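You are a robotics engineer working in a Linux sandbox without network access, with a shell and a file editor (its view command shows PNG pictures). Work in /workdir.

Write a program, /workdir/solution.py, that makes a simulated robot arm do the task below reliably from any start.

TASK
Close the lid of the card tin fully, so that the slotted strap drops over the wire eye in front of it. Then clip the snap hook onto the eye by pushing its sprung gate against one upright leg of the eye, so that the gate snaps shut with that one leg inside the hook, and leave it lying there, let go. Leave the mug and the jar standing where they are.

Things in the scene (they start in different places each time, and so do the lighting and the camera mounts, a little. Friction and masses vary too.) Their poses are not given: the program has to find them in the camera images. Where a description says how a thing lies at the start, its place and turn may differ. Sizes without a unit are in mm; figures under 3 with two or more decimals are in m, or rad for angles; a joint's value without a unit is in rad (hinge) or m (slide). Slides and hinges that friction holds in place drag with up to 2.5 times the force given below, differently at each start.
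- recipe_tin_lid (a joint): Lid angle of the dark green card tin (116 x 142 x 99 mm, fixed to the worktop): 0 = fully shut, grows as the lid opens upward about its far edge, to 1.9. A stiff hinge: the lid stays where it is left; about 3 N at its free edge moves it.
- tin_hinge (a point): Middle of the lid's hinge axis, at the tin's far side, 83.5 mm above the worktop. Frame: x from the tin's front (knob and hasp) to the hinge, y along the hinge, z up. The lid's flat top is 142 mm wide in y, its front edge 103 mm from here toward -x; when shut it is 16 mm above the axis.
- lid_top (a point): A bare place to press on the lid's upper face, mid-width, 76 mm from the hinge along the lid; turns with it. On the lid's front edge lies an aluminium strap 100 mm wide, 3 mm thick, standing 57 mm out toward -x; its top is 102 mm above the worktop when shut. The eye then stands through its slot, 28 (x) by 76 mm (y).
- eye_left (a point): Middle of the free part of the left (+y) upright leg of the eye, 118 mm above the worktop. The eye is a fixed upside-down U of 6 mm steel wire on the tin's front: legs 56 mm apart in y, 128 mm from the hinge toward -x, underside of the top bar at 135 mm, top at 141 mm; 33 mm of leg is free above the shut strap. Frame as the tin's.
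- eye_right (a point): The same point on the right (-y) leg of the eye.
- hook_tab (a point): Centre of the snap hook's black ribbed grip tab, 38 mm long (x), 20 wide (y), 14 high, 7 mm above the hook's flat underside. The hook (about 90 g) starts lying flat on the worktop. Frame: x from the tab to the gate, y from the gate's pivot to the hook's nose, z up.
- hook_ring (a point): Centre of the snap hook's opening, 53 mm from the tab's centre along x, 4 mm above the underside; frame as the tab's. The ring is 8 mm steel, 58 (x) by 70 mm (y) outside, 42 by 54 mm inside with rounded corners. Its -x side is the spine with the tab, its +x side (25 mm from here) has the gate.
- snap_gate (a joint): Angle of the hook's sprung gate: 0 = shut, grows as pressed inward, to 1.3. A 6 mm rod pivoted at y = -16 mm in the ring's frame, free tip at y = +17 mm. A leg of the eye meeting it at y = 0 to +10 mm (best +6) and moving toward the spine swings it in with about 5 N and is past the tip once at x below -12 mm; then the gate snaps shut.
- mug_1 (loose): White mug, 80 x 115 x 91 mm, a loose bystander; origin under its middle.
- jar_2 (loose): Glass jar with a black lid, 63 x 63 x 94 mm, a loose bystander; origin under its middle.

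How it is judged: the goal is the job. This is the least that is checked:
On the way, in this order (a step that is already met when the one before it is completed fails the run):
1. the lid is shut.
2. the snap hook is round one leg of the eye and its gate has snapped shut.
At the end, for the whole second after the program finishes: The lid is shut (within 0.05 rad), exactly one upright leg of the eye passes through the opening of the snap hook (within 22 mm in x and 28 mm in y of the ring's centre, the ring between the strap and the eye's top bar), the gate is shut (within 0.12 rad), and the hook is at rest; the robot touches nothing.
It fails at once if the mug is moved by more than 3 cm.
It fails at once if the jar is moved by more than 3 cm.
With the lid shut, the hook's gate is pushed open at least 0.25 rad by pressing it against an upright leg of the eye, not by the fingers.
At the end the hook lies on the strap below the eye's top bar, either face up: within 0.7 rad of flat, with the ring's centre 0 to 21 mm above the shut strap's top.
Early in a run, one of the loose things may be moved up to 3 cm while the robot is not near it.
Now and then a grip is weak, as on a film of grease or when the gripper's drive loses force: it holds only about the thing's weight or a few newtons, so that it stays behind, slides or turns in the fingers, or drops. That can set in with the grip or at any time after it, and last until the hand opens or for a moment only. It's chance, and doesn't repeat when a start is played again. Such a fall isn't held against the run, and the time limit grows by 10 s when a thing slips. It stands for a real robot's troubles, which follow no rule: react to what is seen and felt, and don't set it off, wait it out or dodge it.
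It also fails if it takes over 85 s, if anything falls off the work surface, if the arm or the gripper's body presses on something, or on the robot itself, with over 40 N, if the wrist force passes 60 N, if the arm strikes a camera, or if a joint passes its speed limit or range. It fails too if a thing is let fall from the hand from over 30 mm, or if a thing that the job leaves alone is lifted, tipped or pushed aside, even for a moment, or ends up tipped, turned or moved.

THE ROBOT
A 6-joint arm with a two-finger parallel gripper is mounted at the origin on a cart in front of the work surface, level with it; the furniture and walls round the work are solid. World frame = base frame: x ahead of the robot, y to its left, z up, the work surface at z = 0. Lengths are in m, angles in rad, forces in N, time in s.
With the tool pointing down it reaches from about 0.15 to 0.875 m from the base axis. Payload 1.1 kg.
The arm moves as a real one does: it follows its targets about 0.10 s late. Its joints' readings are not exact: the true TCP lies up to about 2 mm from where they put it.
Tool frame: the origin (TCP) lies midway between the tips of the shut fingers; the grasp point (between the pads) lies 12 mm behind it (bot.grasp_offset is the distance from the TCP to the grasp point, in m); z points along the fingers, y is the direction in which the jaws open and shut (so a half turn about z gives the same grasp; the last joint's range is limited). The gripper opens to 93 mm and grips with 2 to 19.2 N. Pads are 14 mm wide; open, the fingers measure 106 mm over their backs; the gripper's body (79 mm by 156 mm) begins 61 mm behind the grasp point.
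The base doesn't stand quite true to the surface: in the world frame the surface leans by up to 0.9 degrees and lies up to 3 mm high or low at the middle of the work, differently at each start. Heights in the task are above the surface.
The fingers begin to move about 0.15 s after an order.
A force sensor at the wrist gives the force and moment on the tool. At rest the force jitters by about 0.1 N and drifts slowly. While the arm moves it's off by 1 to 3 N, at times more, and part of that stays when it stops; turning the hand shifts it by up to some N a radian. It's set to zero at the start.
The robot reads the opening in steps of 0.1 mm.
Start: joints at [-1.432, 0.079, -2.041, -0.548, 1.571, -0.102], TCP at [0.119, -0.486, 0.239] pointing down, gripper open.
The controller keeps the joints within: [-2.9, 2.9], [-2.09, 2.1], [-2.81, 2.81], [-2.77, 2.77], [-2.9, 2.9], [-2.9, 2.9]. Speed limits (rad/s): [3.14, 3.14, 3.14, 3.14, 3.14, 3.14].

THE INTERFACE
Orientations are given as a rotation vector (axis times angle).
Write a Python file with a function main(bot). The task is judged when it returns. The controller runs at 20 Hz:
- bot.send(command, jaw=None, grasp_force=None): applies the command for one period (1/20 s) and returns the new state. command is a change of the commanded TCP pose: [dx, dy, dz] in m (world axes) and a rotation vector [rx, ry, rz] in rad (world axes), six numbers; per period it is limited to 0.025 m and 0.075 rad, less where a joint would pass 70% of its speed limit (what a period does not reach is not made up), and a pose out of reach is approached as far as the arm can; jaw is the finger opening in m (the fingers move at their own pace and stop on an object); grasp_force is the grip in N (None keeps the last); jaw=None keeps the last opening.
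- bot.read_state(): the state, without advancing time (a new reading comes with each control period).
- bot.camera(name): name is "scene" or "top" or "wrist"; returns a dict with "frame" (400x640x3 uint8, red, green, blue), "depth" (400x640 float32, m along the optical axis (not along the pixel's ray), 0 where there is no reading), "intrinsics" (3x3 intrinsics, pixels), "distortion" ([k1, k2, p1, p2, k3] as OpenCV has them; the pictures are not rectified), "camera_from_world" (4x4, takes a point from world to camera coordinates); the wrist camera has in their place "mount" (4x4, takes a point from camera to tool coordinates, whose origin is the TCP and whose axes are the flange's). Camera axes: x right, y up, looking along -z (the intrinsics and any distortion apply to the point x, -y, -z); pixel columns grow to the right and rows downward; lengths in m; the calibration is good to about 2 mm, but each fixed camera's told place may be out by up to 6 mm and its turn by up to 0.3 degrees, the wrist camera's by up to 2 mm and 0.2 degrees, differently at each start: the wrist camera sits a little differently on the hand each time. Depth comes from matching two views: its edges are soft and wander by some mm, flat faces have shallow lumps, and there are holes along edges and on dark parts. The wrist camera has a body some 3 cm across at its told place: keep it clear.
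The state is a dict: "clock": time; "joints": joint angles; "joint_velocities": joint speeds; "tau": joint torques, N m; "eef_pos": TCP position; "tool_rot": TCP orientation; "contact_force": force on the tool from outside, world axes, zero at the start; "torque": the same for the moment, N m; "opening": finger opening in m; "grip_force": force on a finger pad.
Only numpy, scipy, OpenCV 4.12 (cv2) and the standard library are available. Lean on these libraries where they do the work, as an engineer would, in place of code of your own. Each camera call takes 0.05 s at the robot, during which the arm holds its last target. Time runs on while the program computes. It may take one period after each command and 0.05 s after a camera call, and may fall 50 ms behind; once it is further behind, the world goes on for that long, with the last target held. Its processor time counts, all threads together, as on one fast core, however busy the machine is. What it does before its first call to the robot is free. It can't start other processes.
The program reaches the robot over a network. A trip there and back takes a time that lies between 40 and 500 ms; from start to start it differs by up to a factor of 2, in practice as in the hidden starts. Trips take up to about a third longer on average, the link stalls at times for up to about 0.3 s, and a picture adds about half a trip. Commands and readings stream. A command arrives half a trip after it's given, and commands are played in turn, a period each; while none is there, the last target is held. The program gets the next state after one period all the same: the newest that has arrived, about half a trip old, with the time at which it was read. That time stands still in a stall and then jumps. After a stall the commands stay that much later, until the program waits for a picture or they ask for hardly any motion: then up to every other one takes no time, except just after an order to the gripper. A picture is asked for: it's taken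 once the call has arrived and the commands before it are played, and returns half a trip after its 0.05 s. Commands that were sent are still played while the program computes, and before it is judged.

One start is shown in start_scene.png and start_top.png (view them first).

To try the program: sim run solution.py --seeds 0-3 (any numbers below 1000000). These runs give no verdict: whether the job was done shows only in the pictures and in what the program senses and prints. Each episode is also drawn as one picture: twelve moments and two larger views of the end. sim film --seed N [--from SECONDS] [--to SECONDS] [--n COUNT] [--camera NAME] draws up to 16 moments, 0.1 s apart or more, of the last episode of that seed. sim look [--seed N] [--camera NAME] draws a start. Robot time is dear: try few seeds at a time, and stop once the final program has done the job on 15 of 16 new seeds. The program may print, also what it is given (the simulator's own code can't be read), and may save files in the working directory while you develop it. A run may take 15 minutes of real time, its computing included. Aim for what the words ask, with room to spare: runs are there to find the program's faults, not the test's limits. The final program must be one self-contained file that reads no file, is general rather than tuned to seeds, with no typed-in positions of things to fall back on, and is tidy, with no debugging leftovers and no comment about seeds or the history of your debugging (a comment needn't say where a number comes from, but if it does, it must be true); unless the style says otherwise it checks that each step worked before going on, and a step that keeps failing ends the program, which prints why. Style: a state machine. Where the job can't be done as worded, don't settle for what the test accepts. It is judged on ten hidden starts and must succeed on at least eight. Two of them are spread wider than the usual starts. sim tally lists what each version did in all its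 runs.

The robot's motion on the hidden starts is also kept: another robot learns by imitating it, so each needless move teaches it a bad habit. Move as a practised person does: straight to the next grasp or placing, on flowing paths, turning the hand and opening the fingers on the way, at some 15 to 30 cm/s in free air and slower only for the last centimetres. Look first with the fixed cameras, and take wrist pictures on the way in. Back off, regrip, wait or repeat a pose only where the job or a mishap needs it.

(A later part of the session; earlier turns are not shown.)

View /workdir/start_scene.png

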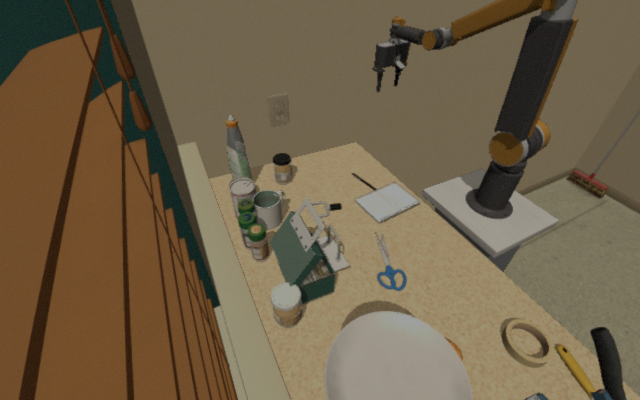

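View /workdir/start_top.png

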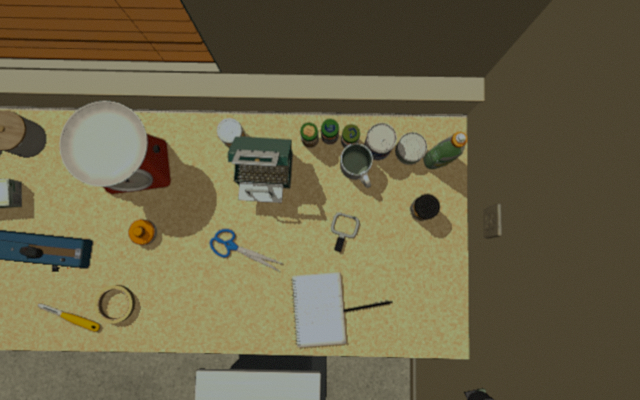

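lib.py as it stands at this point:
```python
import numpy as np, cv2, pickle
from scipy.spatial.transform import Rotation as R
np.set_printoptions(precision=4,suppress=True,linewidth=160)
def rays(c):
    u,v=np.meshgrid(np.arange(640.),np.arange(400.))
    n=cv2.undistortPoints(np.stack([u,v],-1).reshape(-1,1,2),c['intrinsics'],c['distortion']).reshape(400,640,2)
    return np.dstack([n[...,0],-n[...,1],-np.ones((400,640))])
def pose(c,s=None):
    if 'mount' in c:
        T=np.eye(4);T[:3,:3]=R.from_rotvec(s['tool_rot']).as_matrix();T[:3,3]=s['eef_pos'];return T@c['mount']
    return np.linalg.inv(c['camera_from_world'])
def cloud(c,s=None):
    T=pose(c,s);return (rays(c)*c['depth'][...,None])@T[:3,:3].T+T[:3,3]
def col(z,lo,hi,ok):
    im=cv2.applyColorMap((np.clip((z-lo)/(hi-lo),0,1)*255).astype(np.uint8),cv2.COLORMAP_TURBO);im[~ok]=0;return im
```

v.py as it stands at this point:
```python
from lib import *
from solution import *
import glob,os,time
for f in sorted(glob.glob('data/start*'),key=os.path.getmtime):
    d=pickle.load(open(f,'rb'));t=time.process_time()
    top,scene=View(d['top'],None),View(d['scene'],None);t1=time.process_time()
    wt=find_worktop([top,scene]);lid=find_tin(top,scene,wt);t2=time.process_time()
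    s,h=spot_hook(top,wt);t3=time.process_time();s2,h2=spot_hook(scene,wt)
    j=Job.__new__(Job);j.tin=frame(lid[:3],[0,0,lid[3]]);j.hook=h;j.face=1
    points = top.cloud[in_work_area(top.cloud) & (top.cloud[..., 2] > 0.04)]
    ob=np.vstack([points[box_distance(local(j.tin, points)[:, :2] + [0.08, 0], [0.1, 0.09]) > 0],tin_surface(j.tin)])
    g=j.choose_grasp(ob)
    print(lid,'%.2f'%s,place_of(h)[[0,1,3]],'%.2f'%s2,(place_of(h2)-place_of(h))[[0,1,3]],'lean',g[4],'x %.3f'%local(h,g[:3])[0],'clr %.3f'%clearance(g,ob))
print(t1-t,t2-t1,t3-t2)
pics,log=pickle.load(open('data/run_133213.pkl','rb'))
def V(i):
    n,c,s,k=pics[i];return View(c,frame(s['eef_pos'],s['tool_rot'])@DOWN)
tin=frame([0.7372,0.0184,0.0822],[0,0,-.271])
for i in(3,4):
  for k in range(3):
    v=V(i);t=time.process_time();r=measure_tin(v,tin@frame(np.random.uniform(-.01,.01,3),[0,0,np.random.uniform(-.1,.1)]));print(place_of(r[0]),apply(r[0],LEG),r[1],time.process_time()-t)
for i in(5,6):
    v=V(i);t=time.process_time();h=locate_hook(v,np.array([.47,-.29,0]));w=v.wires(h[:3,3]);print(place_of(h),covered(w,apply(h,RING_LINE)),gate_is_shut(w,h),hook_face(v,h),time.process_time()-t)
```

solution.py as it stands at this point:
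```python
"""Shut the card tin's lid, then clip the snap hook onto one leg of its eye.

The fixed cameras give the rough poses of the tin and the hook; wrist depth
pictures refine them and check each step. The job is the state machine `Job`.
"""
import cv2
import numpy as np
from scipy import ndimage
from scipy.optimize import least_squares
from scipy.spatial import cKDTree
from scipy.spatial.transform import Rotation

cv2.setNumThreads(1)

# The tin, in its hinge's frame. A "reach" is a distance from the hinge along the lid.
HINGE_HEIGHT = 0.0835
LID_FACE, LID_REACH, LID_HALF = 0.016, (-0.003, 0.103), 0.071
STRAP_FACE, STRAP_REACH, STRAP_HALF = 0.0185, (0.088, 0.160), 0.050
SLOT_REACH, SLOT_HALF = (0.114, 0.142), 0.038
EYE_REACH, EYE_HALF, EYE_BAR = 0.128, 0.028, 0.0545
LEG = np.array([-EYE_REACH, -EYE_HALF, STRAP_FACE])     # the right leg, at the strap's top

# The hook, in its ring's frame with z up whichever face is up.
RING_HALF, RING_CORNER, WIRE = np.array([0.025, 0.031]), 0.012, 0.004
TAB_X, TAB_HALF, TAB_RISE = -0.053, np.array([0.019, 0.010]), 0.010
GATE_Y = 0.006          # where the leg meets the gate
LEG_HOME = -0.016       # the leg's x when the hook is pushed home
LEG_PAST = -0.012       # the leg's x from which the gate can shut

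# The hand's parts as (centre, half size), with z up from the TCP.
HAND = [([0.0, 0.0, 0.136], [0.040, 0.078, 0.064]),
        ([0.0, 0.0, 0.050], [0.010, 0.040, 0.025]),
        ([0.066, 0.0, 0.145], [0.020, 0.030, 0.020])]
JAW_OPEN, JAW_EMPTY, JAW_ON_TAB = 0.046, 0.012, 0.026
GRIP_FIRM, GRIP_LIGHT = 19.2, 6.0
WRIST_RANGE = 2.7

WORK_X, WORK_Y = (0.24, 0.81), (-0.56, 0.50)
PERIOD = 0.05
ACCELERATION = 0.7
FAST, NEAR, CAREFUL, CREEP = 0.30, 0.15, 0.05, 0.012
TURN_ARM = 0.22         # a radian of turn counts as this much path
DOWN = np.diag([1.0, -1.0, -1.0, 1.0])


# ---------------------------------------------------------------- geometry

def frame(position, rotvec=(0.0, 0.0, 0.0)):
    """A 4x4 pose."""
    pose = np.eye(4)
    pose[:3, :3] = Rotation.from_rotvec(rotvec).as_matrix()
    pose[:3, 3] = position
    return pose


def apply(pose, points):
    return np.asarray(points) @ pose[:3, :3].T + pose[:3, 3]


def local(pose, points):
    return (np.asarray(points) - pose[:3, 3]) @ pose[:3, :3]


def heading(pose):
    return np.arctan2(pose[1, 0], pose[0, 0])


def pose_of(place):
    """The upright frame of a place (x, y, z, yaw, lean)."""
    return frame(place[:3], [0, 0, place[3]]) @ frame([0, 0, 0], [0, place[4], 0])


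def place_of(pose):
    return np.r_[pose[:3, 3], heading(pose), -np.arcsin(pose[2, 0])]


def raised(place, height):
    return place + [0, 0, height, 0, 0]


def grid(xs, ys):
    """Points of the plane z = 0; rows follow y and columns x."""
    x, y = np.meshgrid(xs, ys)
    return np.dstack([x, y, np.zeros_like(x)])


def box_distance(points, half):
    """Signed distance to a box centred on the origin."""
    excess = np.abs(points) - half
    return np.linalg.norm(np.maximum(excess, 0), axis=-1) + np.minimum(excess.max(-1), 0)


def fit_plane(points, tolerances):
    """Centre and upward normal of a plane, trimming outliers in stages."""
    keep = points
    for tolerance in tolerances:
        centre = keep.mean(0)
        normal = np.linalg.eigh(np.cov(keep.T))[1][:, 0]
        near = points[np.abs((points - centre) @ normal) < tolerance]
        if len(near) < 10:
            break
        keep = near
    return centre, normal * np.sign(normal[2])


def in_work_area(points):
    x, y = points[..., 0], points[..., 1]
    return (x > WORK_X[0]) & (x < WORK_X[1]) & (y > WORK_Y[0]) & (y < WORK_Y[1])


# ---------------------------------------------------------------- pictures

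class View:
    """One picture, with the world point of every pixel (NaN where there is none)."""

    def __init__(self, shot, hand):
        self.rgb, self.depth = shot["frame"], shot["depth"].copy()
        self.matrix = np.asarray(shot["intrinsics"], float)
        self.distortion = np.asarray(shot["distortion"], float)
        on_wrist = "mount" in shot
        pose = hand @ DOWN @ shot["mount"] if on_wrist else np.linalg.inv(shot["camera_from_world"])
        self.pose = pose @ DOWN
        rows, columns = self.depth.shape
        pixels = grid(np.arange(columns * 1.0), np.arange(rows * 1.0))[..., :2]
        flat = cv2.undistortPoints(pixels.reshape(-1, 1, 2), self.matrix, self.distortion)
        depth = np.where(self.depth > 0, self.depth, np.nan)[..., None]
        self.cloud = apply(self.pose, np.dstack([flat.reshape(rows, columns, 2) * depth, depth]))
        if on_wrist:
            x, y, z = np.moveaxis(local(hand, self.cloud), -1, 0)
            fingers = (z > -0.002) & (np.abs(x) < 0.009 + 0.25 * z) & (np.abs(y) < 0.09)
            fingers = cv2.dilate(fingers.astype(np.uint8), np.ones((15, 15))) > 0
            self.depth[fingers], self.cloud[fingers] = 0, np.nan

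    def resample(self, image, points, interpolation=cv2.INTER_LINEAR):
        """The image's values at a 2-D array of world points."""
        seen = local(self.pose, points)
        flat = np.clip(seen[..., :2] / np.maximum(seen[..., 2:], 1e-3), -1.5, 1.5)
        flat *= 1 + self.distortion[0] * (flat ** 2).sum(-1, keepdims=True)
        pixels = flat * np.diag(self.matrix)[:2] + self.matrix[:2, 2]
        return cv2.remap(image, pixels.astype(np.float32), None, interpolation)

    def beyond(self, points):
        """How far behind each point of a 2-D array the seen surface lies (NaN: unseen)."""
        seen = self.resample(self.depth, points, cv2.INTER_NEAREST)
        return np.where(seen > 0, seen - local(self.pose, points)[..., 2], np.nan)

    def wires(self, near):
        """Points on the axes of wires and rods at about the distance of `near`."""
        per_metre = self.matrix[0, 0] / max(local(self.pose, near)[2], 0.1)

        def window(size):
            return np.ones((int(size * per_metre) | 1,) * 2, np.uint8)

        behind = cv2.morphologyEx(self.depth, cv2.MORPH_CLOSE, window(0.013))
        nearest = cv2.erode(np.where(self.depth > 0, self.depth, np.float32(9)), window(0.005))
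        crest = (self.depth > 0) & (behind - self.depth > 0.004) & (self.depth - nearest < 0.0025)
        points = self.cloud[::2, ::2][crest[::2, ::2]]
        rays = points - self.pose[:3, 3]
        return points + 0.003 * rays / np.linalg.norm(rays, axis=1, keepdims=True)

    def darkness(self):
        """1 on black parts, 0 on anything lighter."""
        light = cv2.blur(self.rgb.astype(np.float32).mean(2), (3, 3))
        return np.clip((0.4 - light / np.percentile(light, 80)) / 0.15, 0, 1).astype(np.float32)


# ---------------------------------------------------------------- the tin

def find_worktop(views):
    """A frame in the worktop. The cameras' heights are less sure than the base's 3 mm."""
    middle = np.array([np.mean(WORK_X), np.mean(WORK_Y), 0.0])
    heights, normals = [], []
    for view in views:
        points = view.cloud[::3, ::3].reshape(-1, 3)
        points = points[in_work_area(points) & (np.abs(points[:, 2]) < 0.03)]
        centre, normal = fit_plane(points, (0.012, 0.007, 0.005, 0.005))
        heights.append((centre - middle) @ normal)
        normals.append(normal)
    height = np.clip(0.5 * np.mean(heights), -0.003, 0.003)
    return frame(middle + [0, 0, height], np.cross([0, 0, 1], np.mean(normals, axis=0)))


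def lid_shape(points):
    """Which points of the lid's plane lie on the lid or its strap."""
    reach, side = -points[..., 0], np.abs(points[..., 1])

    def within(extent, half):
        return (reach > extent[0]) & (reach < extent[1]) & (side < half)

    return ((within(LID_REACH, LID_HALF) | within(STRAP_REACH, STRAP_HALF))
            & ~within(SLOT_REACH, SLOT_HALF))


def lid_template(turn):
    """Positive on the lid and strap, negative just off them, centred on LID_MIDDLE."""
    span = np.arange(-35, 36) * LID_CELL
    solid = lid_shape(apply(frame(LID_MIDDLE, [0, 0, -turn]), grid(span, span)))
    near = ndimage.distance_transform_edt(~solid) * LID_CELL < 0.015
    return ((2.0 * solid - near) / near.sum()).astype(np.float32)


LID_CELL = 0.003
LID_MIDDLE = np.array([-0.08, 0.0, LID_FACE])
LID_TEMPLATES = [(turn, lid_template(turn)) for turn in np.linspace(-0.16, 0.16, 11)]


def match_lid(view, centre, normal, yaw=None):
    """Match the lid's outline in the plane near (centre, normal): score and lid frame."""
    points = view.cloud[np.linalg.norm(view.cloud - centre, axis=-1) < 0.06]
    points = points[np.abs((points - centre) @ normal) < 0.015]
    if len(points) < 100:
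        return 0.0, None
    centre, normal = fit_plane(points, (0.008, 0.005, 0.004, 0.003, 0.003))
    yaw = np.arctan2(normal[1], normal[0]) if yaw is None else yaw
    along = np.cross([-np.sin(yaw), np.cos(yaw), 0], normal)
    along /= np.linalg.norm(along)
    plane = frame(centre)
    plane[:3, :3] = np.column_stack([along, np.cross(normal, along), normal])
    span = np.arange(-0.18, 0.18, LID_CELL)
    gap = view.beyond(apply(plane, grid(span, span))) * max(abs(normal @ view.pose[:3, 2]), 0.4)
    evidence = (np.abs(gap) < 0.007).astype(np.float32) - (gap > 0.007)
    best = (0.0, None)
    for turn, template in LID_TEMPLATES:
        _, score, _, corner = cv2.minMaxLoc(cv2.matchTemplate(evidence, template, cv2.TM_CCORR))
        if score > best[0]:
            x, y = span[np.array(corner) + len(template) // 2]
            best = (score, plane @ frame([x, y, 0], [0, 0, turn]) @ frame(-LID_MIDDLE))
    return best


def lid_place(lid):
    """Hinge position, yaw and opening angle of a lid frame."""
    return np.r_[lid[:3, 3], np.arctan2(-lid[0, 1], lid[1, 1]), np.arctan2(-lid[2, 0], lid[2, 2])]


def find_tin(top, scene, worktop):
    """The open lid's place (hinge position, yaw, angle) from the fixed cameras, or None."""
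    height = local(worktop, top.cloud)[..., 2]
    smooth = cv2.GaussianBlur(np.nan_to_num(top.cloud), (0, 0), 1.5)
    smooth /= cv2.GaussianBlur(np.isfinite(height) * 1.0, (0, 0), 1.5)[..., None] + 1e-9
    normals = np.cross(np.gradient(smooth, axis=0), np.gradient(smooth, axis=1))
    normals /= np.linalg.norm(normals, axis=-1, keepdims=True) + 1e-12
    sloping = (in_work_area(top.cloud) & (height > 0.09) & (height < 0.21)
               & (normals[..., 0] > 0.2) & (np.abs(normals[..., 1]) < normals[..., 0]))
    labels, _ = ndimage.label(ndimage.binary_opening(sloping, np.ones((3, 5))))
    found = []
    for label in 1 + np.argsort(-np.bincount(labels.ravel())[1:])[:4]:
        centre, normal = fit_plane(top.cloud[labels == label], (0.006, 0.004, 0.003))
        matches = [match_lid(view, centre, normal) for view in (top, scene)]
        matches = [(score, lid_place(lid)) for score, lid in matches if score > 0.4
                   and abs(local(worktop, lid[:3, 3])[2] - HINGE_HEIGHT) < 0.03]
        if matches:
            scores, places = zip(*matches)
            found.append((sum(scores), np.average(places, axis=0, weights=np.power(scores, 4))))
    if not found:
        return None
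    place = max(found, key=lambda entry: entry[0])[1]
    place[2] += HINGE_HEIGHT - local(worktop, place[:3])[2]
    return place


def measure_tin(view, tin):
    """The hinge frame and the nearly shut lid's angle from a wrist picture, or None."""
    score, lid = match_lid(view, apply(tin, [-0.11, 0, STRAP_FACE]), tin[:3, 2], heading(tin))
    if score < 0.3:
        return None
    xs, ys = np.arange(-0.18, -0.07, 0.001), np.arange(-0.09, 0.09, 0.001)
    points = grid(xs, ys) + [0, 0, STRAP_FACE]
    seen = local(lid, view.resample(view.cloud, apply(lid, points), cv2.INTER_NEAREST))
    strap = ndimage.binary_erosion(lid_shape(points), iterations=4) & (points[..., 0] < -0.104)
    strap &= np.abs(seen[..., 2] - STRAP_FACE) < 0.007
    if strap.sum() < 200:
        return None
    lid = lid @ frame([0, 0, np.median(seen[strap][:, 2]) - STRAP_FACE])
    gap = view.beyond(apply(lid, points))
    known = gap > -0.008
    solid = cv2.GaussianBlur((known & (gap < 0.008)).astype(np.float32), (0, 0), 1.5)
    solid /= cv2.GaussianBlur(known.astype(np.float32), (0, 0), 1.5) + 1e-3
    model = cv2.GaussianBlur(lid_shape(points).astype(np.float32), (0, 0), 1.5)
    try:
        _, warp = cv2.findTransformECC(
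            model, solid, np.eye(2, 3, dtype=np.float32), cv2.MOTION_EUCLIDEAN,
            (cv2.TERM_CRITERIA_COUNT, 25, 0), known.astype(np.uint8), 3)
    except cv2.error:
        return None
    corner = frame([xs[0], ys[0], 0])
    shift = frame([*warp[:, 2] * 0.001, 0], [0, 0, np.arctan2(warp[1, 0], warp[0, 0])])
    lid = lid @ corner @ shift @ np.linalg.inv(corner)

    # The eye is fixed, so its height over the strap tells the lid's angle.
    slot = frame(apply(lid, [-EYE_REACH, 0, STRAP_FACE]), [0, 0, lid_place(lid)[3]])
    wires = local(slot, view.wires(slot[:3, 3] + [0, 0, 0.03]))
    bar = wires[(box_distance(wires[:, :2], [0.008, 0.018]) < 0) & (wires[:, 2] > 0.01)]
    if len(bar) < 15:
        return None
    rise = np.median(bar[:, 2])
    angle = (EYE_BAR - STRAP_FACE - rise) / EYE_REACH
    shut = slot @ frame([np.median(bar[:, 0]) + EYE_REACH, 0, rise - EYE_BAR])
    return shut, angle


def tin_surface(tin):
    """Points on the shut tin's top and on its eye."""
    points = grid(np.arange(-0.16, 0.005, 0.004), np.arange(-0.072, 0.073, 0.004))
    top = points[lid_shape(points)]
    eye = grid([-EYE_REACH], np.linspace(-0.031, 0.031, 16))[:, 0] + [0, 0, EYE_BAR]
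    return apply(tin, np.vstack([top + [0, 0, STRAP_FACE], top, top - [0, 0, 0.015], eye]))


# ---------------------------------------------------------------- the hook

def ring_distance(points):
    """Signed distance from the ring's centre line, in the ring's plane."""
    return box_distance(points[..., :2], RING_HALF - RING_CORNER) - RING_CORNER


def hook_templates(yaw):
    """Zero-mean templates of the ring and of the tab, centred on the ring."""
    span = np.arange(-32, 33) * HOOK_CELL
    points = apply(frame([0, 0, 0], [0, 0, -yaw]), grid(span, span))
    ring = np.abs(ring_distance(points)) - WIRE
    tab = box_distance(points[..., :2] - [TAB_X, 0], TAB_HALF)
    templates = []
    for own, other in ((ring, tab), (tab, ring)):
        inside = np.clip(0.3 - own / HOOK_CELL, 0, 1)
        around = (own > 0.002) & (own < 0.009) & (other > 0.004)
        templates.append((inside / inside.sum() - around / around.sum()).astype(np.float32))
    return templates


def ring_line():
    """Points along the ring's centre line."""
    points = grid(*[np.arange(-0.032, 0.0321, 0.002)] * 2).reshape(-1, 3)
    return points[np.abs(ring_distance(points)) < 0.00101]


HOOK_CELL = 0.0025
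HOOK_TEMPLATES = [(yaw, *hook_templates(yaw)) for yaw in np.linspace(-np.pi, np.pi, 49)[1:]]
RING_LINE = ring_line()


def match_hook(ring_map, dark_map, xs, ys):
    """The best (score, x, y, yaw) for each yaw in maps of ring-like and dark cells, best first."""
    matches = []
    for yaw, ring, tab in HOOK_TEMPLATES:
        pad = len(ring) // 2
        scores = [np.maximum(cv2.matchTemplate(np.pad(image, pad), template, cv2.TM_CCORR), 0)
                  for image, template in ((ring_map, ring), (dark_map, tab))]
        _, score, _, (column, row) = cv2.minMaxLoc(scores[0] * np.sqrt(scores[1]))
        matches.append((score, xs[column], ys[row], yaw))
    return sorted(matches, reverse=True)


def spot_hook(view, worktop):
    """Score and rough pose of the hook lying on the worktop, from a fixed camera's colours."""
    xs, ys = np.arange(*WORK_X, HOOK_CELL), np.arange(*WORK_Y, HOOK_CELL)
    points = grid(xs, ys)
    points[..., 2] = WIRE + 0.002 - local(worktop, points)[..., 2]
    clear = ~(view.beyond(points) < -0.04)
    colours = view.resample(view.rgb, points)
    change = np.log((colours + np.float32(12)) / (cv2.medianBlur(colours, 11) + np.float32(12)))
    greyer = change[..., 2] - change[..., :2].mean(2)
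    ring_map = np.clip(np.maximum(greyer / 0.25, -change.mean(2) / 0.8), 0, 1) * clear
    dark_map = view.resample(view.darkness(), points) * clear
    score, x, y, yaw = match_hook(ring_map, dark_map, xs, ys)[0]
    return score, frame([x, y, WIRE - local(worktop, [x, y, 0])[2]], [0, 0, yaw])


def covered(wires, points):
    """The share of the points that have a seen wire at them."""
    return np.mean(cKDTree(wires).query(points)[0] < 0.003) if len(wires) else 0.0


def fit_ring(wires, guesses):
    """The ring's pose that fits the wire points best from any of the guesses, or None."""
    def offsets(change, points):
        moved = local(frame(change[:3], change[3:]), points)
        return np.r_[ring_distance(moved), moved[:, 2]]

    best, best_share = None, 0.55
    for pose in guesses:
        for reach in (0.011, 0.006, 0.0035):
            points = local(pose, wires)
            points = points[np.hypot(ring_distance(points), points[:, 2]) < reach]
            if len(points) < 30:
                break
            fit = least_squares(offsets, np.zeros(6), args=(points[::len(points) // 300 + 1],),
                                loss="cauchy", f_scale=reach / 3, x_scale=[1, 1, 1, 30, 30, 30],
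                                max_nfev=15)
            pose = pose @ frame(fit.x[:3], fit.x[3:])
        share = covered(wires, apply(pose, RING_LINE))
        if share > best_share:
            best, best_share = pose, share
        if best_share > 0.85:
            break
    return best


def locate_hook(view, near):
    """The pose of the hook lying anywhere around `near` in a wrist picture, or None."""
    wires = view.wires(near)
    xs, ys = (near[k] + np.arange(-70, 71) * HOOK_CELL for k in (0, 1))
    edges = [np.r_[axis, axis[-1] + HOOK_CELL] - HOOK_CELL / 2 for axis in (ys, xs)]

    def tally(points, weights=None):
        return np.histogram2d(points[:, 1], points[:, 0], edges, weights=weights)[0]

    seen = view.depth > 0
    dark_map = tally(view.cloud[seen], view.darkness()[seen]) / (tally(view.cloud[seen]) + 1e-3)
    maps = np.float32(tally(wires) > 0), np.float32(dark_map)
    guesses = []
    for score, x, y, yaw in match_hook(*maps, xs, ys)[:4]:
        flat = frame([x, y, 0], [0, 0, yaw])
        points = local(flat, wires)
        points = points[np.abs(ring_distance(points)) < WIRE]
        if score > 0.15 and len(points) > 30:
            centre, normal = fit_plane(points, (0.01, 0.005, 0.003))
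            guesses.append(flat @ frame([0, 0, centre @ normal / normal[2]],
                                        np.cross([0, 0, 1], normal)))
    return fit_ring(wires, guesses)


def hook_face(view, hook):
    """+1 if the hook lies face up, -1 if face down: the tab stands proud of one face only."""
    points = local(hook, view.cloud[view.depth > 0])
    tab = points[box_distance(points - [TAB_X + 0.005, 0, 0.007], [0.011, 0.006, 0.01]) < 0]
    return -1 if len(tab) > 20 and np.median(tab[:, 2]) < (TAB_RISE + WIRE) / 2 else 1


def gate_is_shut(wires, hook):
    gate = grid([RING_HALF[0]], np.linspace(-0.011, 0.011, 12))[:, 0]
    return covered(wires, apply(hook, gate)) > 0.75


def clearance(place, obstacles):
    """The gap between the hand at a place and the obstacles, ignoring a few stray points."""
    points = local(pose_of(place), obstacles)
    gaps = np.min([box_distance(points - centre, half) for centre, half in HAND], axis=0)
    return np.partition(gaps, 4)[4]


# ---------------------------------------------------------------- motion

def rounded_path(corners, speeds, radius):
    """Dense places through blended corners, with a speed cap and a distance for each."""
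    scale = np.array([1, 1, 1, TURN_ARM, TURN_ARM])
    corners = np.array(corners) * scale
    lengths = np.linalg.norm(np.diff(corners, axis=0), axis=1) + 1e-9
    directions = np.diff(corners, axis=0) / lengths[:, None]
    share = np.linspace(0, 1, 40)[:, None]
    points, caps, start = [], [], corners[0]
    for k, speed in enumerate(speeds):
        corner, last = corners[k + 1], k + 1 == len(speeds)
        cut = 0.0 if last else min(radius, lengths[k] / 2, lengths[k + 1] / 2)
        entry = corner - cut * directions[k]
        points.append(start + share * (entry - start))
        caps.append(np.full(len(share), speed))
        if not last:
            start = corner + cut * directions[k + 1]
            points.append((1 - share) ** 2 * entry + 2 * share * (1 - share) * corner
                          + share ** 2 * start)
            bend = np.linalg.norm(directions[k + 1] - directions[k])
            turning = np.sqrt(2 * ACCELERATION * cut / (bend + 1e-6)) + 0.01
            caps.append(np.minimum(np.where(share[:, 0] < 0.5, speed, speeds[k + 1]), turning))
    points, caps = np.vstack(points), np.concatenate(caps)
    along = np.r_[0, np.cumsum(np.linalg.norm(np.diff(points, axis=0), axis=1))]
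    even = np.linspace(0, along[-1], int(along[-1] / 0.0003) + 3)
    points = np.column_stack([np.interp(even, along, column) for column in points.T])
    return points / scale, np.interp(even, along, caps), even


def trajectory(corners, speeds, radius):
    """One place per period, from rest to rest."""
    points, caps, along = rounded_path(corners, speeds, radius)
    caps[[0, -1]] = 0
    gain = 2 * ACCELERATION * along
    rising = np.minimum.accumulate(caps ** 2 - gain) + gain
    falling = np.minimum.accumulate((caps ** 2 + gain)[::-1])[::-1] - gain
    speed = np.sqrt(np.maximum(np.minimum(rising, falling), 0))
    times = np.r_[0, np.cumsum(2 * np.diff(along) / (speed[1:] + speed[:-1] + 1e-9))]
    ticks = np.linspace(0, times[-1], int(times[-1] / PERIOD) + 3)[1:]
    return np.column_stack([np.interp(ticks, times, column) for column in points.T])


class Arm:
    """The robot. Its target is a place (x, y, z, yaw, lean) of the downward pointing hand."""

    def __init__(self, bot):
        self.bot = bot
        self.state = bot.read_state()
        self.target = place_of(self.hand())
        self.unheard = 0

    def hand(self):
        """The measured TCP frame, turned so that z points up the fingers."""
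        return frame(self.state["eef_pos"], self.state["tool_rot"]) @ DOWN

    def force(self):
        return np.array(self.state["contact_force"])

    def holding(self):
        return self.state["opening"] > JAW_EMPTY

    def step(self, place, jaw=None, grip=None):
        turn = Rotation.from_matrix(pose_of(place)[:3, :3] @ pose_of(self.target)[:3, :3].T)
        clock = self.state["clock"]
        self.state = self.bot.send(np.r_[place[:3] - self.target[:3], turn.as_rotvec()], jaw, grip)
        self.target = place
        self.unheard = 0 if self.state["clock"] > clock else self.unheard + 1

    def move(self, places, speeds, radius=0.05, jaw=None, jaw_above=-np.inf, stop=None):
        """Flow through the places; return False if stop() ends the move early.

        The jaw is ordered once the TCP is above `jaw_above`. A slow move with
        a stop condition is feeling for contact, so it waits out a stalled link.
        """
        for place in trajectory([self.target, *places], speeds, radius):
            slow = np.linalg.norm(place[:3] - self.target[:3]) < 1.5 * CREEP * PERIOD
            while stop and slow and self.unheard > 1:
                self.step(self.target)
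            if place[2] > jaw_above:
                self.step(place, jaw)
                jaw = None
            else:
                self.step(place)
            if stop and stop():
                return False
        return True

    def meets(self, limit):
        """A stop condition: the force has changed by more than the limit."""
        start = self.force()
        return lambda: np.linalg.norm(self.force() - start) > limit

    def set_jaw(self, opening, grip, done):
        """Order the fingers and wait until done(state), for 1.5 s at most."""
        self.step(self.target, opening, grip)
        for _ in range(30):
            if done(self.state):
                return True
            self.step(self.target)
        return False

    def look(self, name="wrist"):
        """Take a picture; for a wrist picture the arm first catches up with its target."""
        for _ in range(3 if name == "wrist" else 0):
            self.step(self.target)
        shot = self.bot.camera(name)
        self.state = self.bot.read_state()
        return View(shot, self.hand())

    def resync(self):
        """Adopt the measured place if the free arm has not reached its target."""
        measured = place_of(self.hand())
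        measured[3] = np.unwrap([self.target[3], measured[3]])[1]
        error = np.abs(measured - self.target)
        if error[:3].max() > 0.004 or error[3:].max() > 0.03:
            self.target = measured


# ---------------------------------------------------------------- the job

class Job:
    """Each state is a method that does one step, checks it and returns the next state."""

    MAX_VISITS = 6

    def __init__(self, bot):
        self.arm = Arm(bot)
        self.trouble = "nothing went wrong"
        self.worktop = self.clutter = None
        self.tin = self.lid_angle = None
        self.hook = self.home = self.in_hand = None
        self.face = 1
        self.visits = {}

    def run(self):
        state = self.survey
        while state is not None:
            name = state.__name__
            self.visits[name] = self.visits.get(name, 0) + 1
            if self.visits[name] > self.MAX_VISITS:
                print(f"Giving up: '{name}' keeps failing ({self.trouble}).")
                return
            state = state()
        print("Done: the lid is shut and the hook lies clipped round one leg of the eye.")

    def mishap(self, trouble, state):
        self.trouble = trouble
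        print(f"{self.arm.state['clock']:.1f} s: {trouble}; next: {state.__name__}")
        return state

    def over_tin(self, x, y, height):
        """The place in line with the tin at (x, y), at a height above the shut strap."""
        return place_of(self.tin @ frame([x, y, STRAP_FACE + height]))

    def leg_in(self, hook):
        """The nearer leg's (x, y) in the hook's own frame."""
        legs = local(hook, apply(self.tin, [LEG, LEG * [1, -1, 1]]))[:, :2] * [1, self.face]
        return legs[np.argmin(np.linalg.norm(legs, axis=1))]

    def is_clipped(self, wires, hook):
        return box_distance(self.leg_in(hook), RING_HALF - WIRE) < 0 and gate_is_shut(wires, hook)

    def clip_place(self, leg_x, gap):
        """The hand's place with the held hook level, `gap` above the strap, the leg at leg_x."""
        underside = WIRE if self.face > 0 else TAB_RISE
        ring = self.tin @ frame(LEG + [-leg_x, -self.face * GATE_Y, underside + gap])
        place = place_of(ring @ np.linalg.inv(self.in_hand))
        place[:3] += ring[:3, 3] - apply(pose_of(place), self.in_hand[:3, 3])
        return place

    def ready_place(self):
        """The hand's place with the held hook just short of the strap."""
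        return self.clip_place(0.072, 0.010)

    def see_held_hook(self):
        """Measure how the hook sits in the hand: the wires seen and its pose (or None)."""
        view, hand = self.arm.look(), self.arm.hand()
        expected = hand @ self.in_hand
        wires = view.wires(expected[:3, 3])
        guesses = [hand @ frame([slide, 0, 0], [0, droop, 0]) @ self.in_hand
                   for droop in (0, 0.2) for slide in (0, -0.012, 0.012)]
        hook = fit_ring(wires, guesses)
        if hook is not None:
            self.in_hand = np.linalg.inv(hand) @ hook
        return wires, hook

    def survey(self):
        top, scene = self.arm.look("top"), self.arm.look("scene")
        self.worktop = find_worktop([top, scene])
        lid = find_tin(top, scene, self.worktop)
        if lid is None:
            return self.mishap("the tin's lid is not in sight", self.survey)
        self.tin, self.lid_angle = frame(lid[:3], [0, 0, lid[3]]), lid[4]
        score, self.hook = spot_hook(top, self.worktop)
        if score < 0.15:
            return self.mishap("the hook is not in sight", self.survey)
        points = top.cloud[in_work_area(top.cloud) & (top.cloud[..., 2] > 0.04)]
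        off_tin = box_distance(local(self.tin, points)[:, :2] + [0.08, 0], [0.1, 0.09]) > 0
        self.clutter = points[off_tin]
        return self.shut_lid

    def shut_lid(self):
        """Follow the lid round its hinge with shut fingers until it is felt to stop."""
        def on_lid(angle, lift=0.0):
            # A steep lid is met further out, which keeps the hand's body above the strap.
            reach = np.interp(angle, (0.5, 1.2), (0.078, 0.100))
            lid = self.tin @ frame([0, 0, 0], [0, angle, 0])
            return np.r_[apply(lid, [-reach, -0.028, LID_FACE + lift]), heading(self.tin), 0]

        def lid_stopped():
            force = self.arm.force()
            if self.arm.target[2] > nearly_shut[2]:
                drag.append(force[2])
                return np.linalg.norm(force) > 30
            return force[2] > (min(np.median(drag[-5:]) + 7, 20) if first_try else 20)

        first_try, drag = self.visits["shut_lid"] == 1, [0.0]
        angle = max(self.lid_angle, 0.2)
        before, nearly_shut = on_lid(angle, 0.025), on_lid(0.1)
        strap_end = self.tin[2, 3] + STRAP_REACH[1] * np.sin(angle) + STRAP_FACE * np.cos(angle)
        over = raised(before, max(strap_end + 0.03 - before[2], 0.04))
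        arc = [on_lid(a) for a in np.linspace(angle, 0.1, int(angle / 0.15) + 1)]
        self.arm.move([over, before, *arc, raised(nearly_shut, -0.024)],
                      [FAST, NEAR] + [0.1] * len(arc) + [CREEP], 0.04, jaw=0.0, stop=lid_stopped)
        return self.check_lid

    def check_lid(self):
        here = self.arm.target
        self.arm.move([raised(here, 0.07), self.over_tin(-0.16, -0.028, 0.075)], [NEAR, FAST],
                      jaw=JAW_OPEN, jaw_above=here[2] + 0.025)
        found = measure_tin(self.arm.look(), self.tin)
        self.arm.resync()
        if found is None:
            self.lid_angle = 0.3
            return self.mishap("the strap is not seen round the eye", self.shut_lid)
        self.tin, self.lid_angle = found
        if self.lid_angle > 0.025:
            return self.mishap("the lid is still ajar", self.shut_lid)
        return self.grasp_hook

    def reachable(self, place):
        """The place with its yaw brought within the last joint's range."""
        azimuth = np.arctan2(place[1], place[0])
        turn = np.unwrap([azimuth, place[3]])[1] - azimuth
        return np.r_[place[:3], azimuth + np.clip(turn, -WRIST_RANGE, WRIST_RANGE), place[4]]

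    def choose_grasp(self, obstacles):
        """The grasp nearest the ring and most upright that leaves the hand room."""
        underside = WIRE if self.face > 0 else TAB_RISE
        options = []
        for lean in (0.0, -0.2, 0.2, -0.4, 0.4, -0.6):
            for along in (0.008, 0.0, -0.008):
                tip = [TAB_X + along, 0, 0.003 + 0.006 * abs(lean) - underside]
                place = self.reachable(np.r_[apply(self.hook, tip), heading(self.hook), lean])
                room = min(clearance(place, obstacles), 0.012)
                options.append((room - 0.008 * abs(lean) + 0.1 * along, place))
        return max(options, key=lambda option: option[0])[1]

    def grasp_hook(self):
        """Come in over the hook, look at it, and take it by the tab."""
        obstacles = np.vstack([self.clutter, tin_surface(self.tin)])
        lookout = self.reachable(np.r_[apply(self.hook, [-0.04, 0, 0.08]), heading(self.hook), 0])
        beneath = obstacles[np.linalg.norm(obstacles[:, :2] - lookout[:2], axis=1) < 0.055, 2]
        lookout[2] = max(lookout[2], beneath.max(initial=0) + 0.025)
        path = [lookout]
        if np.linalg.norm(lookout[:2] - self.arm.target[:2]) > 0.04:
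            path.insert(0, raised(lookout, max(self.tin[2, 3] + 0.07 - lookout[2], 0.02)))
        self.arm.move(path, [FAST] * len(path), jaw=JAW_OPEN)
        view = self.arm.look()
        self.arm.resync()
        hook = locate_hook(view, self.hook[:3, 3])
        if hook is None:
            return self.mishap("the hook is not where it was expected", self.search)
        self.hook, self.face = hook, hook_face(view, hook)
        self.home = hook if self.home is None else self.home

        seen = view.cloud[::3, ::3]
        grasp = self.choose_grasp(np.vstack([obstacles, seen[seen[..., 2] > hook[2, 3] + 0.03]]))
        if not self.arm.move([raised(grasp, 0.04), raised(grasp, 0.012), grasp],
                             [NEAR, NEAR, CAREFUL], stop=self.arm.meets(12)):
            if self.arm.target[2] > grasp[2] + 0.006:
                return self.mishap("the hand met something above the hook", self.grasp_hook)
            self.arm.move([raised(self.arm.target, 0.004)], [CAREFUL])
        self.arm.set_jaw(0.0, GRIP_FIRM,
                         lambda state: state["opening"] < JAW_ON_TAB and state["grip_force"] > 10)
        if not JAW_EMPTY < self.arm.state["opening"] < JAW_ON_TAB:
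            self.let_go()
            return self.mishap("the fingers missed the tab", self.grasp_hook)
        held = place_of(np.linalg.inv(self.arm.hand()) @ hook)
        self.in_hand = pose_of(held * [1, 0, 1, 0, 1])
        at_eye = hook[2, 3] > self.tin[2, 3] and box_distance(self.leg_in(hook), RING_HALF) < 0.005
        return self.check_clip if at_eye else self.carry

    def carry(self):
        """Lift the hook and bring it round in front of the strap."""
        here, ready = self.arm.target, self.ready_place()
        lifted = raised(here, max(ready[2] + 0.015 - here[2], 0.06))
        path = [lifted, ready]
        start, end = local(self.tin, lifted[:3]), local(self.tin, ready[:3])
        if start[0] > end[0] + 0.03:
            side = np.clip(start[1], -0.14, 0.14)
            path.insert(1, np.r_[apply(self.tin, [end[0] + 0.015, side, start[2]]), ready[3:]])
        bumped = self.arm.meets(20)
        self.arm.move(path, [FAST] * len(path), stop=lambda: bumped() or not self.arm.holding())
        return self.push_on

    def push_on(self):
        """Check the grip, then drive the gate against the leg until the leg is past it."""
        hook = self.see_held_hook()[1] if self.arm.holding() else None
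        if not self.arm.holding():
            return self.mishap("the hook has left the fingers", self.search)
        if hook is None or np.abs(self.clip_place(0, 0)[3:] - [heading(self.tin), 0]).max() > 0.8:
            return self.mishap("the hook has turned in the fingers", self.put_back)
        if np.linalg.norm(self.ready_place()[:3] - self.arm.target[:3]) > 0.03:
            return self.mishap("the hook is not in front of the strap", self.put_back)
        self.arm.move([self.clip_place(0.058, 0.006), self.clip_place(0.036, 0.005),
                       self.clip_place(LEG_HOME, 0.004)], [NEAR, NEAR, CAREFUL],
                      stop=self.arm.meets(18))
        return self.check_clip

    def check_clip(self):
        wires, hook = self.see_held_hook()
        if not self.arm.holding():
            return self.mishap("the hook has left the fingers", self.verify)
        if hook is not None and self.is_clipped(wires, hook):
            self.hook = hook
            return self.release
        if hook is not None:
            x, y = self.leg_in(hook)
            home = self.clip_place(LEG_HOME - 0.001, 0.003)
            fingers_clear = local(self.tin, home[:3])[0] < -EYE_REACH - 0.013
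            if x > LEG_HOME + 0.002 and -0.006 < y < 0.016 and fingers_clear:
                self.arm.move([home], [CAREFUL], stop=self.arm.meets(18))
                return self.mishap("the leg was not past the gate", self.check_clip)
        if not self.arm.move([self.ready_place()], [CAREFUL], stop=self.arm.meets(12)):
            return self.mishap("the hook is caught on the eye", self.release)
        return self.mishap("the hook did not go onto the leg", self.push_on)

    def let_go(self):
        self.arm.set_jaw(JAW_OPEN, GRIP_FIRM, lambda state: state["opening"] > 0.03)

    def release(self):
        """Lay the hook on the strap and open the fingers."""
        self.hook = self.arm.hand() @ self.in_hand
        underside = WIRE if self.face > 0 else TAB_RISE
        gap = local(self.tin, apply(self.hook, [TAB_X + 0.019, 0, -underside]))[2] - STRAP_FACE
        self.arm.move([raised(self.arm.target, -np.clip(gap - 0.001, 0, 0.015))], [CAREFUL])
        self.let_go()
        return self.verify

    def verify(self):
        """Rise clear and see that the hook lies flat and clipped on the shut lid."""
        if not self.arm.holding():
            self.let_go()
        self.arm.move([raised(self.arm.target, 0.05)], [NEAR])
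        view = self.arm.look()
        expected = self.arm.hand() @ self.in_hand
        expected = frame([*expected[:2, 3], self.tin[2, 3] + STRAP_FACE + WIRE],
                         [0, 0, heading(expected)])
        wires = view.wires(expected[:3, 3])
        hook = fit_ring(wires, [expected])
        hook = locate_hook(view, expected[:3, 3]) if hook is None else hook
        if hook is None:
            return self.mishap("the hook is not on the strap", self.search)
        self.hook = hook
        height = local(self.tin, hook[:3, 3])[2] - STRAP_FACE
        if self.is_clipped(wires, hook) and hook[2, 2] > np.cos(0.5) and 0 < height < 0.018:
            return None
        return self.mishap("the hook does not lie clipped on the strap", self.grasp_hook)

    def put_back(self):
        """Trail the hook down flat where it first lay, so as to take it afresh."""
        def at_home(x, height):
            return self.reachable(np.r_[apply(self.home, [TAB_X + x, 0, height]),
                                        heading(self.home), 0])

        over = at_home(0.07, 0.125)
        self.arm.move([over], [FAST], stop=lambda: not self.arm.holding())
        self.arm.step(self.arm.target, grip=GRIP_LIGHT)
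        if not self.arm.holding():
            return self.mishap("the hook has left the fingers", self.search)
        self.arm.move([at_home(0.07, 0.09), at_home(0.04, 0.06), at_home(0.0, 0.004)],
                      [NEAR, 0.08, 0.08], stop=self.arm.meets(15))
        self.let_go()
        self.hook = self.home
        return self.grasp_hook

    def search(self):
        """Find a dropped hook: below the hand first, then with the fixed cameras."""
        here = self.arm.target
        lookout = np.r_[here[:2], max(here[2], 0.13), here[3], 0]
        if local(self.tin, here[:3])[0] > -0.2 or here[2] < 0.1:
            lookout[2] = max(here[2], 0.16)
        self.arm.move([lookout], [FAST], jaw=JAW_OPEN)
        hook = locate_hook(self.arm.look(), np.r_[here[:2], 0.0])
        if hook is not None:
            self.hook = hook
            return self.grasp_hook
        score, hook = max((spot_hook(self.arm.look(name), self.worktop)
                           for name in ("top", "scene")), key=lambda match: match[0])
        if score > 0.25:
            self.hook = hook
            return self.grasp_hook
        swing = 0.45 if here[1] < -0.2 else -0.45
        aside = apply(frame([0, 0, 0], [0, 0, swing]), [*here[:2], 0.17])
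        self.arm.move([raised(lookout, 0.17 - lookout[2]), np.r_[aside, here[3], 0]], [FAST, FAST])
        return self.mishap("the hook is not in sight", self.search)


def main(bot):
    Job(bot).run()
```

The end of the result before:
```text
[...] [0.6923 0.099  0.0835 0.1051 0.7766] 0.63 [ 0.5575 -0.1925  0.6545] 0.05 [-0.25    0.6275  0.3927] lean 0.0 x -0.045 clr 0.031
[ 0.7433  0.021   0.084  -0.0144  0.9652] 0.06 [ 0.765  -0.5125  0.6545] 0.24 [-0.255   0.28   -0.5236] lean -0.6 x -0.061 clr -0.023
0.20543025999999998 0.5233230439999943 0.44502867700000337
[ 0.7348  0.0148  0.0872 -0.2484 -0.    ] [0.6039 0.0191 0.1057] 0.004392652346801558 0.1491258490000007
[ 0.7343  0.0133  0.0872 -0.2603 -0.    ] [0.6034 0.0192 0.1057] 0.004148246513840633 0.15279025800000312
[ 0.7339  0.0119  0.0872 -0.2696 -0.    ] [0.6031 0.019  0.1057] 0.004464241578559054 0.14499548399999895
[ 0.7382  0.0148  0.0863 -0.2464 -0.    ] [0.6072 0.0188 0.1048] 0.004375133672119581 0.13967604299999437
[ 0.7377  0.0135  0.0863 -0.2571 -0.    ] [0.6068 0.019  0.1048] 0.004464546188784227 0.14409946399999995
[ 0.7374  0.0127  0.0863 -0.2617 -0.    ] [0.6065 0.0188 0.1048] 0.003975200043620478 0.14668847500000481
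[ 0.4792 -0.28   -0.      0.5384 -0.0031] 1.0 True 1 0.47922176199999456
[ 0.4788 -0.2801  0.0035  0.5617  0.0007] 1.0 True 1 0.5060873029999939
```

```bash
cd /workdir; cat > v2.py <<'E'
from lib import *
import solution as S
from solution import *
import glob,os,time
fs=sorted(glob.glob('data/start*'),key=os.path.getmtime)
mh=S.match_hook;o=[]
def spy(a,b,xs,ys):
    global M;M=(a,b);return mh(a,b,xs,ys)
S.match_hook=spy
for i,(x,y) in ((2,(.53,-.27)),(6,(.5,-.24)),(13,(.5,-.38)),(15,(.5,-.24)),(4,(.51,-.18))):
    d=pickle.load(open(fs[i],'rb'));top,scene=View(d['top'],None),View(d['scene'],None);wt=find_worktop([top,scene])
    spot_hook(top,wt);xs, ys = np.arange(*WORK_X, HOOK_CELL), np.arange(*WORK_Y, HOOK_CELL)
    im=top.resample(top.rgb,grid(xs,ys));c,r=int((x-.24)/.0025),int((y+.56)/.0025);sl=np.s_[r-35:r+35,c-40:c+30]
    print(np.percentile(top.rgb.mean(2),80),np.sort(im[sl].mean(2).ravel())[[10,40,80,2000]])
    o.append(np.vstack([im[sl][...,::-1]]+[np.dstack([(m[sl]*255).astype('u1')]*3) for m in M]))
cv2.imwrite('m.png',cv2.resize(np.hstack(o),None,fx=4,fy=4,interpolation=0))
E
python3 v2.py
```

View /workdir/m.png

```text
128.66666666666666 [ 45.      48.6667  54.     127.6667]
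120.33333333333333 [ 46.6667  48.3333  55.6667 120.6667]
126.66666666666667 [ 41.6667  49.3333  52.6667 126.3333]
140.66666666666666 [ 62.3333  69.3333  72.3333 141.6667]
137.66666666666666 [ 42.      46.3333  53.6667 138.    ]
```

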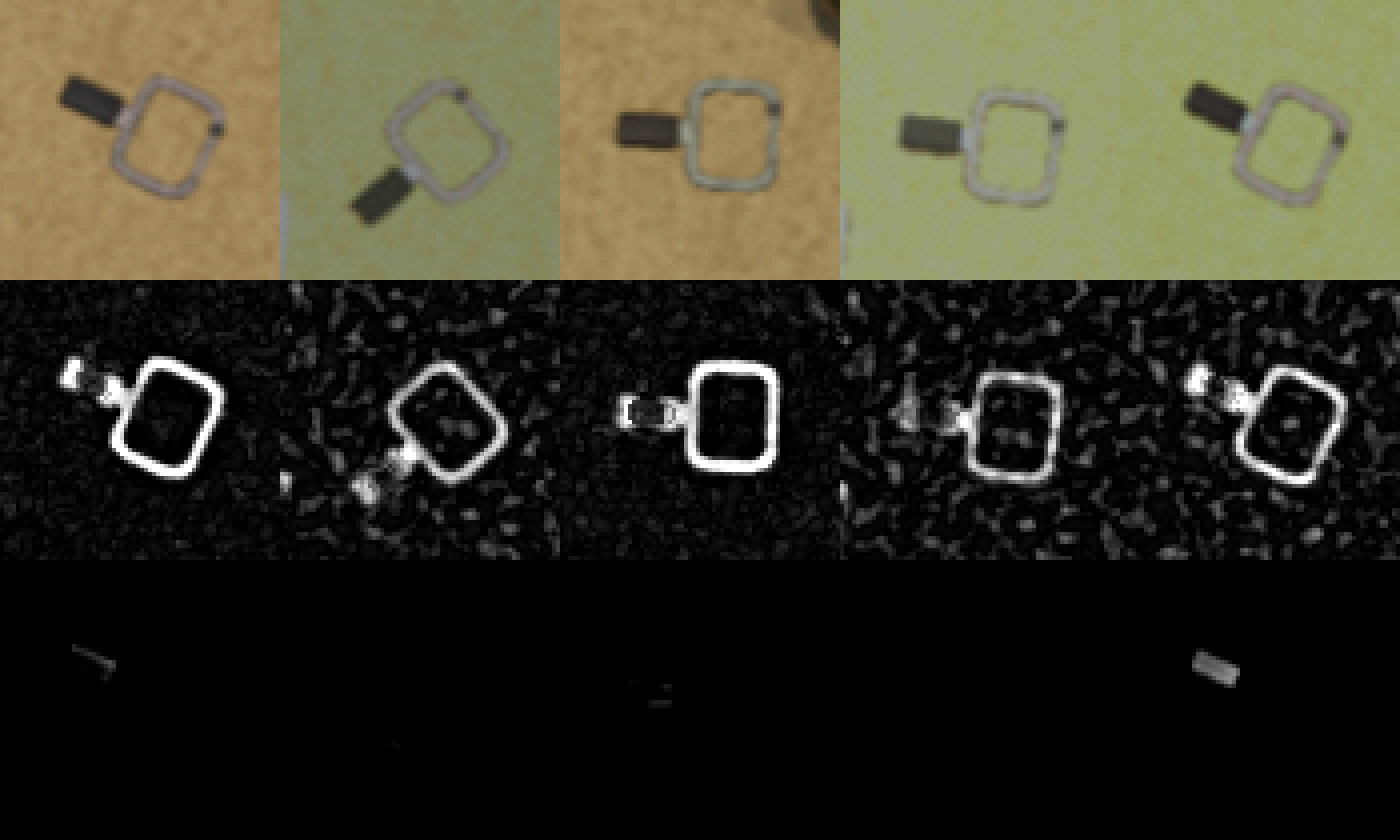

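```bash
cd /workdir; python3 - <<'E'
s=open('solution.py').read()
s=s.replace('''"""1 on black parts, 0 on anything lighter."""
        light = cv2.blur(self.rgb.astype(np.float32).mean(2), (3, 3))
        return np.clip((0.4 - light / np.percentile(light, 80)) / 0.15, 0, 1).astype(np.float32)''','''"""How many times the brightness is halved from the picture's light parts."""
        light = self.rgb.astype(np.float32).mean(2) + 4
        return np.maximum(np.log2(np.percentile(light, 80) / light), 0).astype(np.float32)''')
s=s.replace('''[np.maximum(cv2.matchTemplate(np.pad(image, pad), template, cv2.TM_CCORR), 0)''','''[cv2.matchTemplate(np.pad(image, pad), template, cv2.TM_CCORR).clip(0, 1)''')
s=s.replace("dark_map = view.resample(view.darkness(), points) * clear","dark_map = view.resample(view.darkness(), points)")
s=s.replace("(cv2.TERM_CRITERIA_COUNT, 25, 0)","(cv2.TERM_CRITERIA_COUNT, 100, 0)")
open('solution.py','w').write(s)
E
python3 v.py
cat > v2.py <<'E'
from lib import *
import solution as S
from solution import *
pics,log=pickle.load(open('data/run_133213.pkl','rb'))
def V(i):
    n,c,s,k=pics[i];return View(c,frame(s['eef_pos'],s['tool_rot'])@DOWN)
tin=frame([0.7372,0.0184,0.0822],[0,0,-.271])
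e=cv2.findTransformECC;o=[]
def spy(m,s,w,mo,c,k,g):
    r=e(m,s,w,mo,c,k,g);print(r);o.append(np.dstack([m,s,k]));return r
cv2.findTransformECC=spy
for a in (-.05,0,.04):measure_tin(V(4),tin@frame([0,0,0],[0,0,a]))
cv2.imwrite('m.png',cv2.resize(np.hstack(o)*255,None,fx=4,fy=4,interpolation=0))
E
python3 v2.py
```

View /workdir/m.png

```text
[ 0.7359  0.0206  0.0844 -0.2534  0.5689] 0.81 [ 0.47   -0.2875  0.5236] 0.44 [-0.0025  0.0125  0.    ] lean 0.0 x -0.045 clr 0.068
[0.7174 0.1354 0.0815 0.3543 0.6438] 0.83 [ 0.5675 -0.27    0.1309] 0.31 [0.0125 0.     0.    ] lean 0.0 x -0.045 clr 0.063
[ 0.6484 -0.0277  0.0847 -0.2081  0.6138] 0.80 [ 0.5325 -0.2725  0.3927] 0.34 [0.0075 0.01   0.    ] lean 0.0 x -0.045 clr 0.082
[ 0.7351  0.0017  0.0861 -0.0582  0.5866] 0.84 [ 0.6025 -0.155   0.2618] 0.19 [-0.1325  0.2575  1.0472] lean 0.0 x -0.045 clr 0.022
[ 0.7037  0.1256  0.0844 -0.1695  0.7424] 0.63 [ 0.515  -0.1775  0.5236] 0.30 [ 0.0075 -0.0025  0.    ] lean 0.0 x -0.045 clr 0.095
[ 0.7022  0.1156  0.0815 -0.0097  0.9725] 0.64 [ 0.455  -0.2525  0.5236] 0.25 [ 0.0025 -0.01    0.    ] lean 0.0 x -0.045 clr 0.113
[0.7446 0.0387 0.0827 0.3082 0.5173] 0.56 [ 0.5025 -0.24   -0.6545] 0.33 [0.0025 0.     0.    ] lean 0.0 x -0.045 clr 0.108
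[0.6947 0.1328 0.0891 0.3666 0.7135] 0.64 [ 0.5775 -0.185   0.1309] 0.29 [-0.005   0.0075  0.    ] lean 0.0 x -0.045 clr 0.066
[ 0.6187 -0.0538  0.0835  0.051   0.879 ] 0.76 [ 0.485  -0.2075 -0.2618] 0.18 [-0.005   0.3175  1.4399] lean 0.0 x -0.045 clr 0.014
[ 0.7276  0.026   0.0838 -0.1724  0.5394] 0.82 [ 0.5775 -0.235  -0.5236] 0.43 [0.0075 0.005  0.    ] lean 0.0 x -0.045 clr 0.057
[ 0.7116  0.0737  0.0858 -0.3775  0.4878] 0.83 [ 0.6225 -0.105  -0.1309] 0.28 [0.     0.0025 0.    ] lean 0.0 x -0.045 clr 0.056
[ 0.675  -0.0853  0.0837 -0.2185  0.8859] 0.86 [ 0.47   -0.3475 -0.5236] 0.21 [0.005  0.45   1.7017] lean 0.0 x -0.045 clr 0.093
[0.731  0.1285 0.0844 0.3166 0.7127] 0.81 [ 0.56   -0.3425 -0.1309] 0.21 [ 0.     -0.0025  0.    ] lean 0.0 x -0.045 clr 0.009
[ 0.7363  0.0145  0.0854 -0.0984  0.7067] 0.77 [ 0.5075 -0.3825  0.    ] 0.32 [-0.0075  0.005   0.    ] lean 0.0 x -0.045 clr 0.048
[0.6923 0.099  0.0835 0.1051 0.7766] 0.85 [ 0.5575 -0.1925  0.6545] 0.29 [0.005  0.0025 0.    ] lean 0.0 x -0.045 clr 0.031
[ 0.7433  0.021   0.084  -0.0144  0.9652] 0.51 [ 0.5075 -0.2375  0.1309] 0.30 [0.0025 0.0075 0.    ] lean 0.0 x -0.045 clr 0.086
0.20609109099999756 0.5330034670000003 0.4552856520000006
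[ 0.7344  0.0135  0.0872 -0.2595 -0.    ] [0.6035 0.0193 0.1057] 0.0037418598356236303 0.23345766399999945
[ 0.7349  0.0151  0.0872 -0.2442 -0.    ] [0.6039 0.0189 0.1057] 0.004285737678714585 0.21412387499999852
[ 0.7343  0.0132  0.0872 -0.2613 -0.    ] [0.6034 0.0192 0.1057] 0.003256258699872814 0.22906043100000062
[ 0.7382  0.0149  0.0863 -0.247  -0.    ] [0.6072 0.019  0.1048] 0.0039652405715146204 0.3154921189999982
[ 0.738   0.0144  0.0863 -0.2512 -0.    ] [0.607  0.0191 0.1048] 0.0038480610786653267 0.2518802820000019
[ 0.7375  0.0129  0.0863 -0.2617 -0.    ] [0.6066 0.019  0.1048] 0.0039052685208947665 0.2243347
[ 0.4792 -0.28   -0.      0.5384 -0.0031] 1.0 True 1 0.47967207300000325
[ 0.4788 -0.2801  0.0035  0.5617  0.0007] 1.0 True 1 0.38052784199999934
(0.9771358004455444, array([[ 0.9995,  0.0311, -2.6055],
       [-0.0311,  0.9995,  2.3099]], dtype=float32))
(0.9759886005958681, array([[ 0.9999, -0.0167,  2.6578],
       [ 0.0167,  0.9999,  1.0822]], dtype=float32))
(0.9768515230117918, array([[ 0.9998,  0.0191, -0.4538],
       [-0.0191,  0.9998,  0.7673]], dtype=float32))
[ WARN:0@2.863] global loadsave.cpp:1063 imwrite_ Unsupported depth image for selected encoder is fallbacked to CV_8U.
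```

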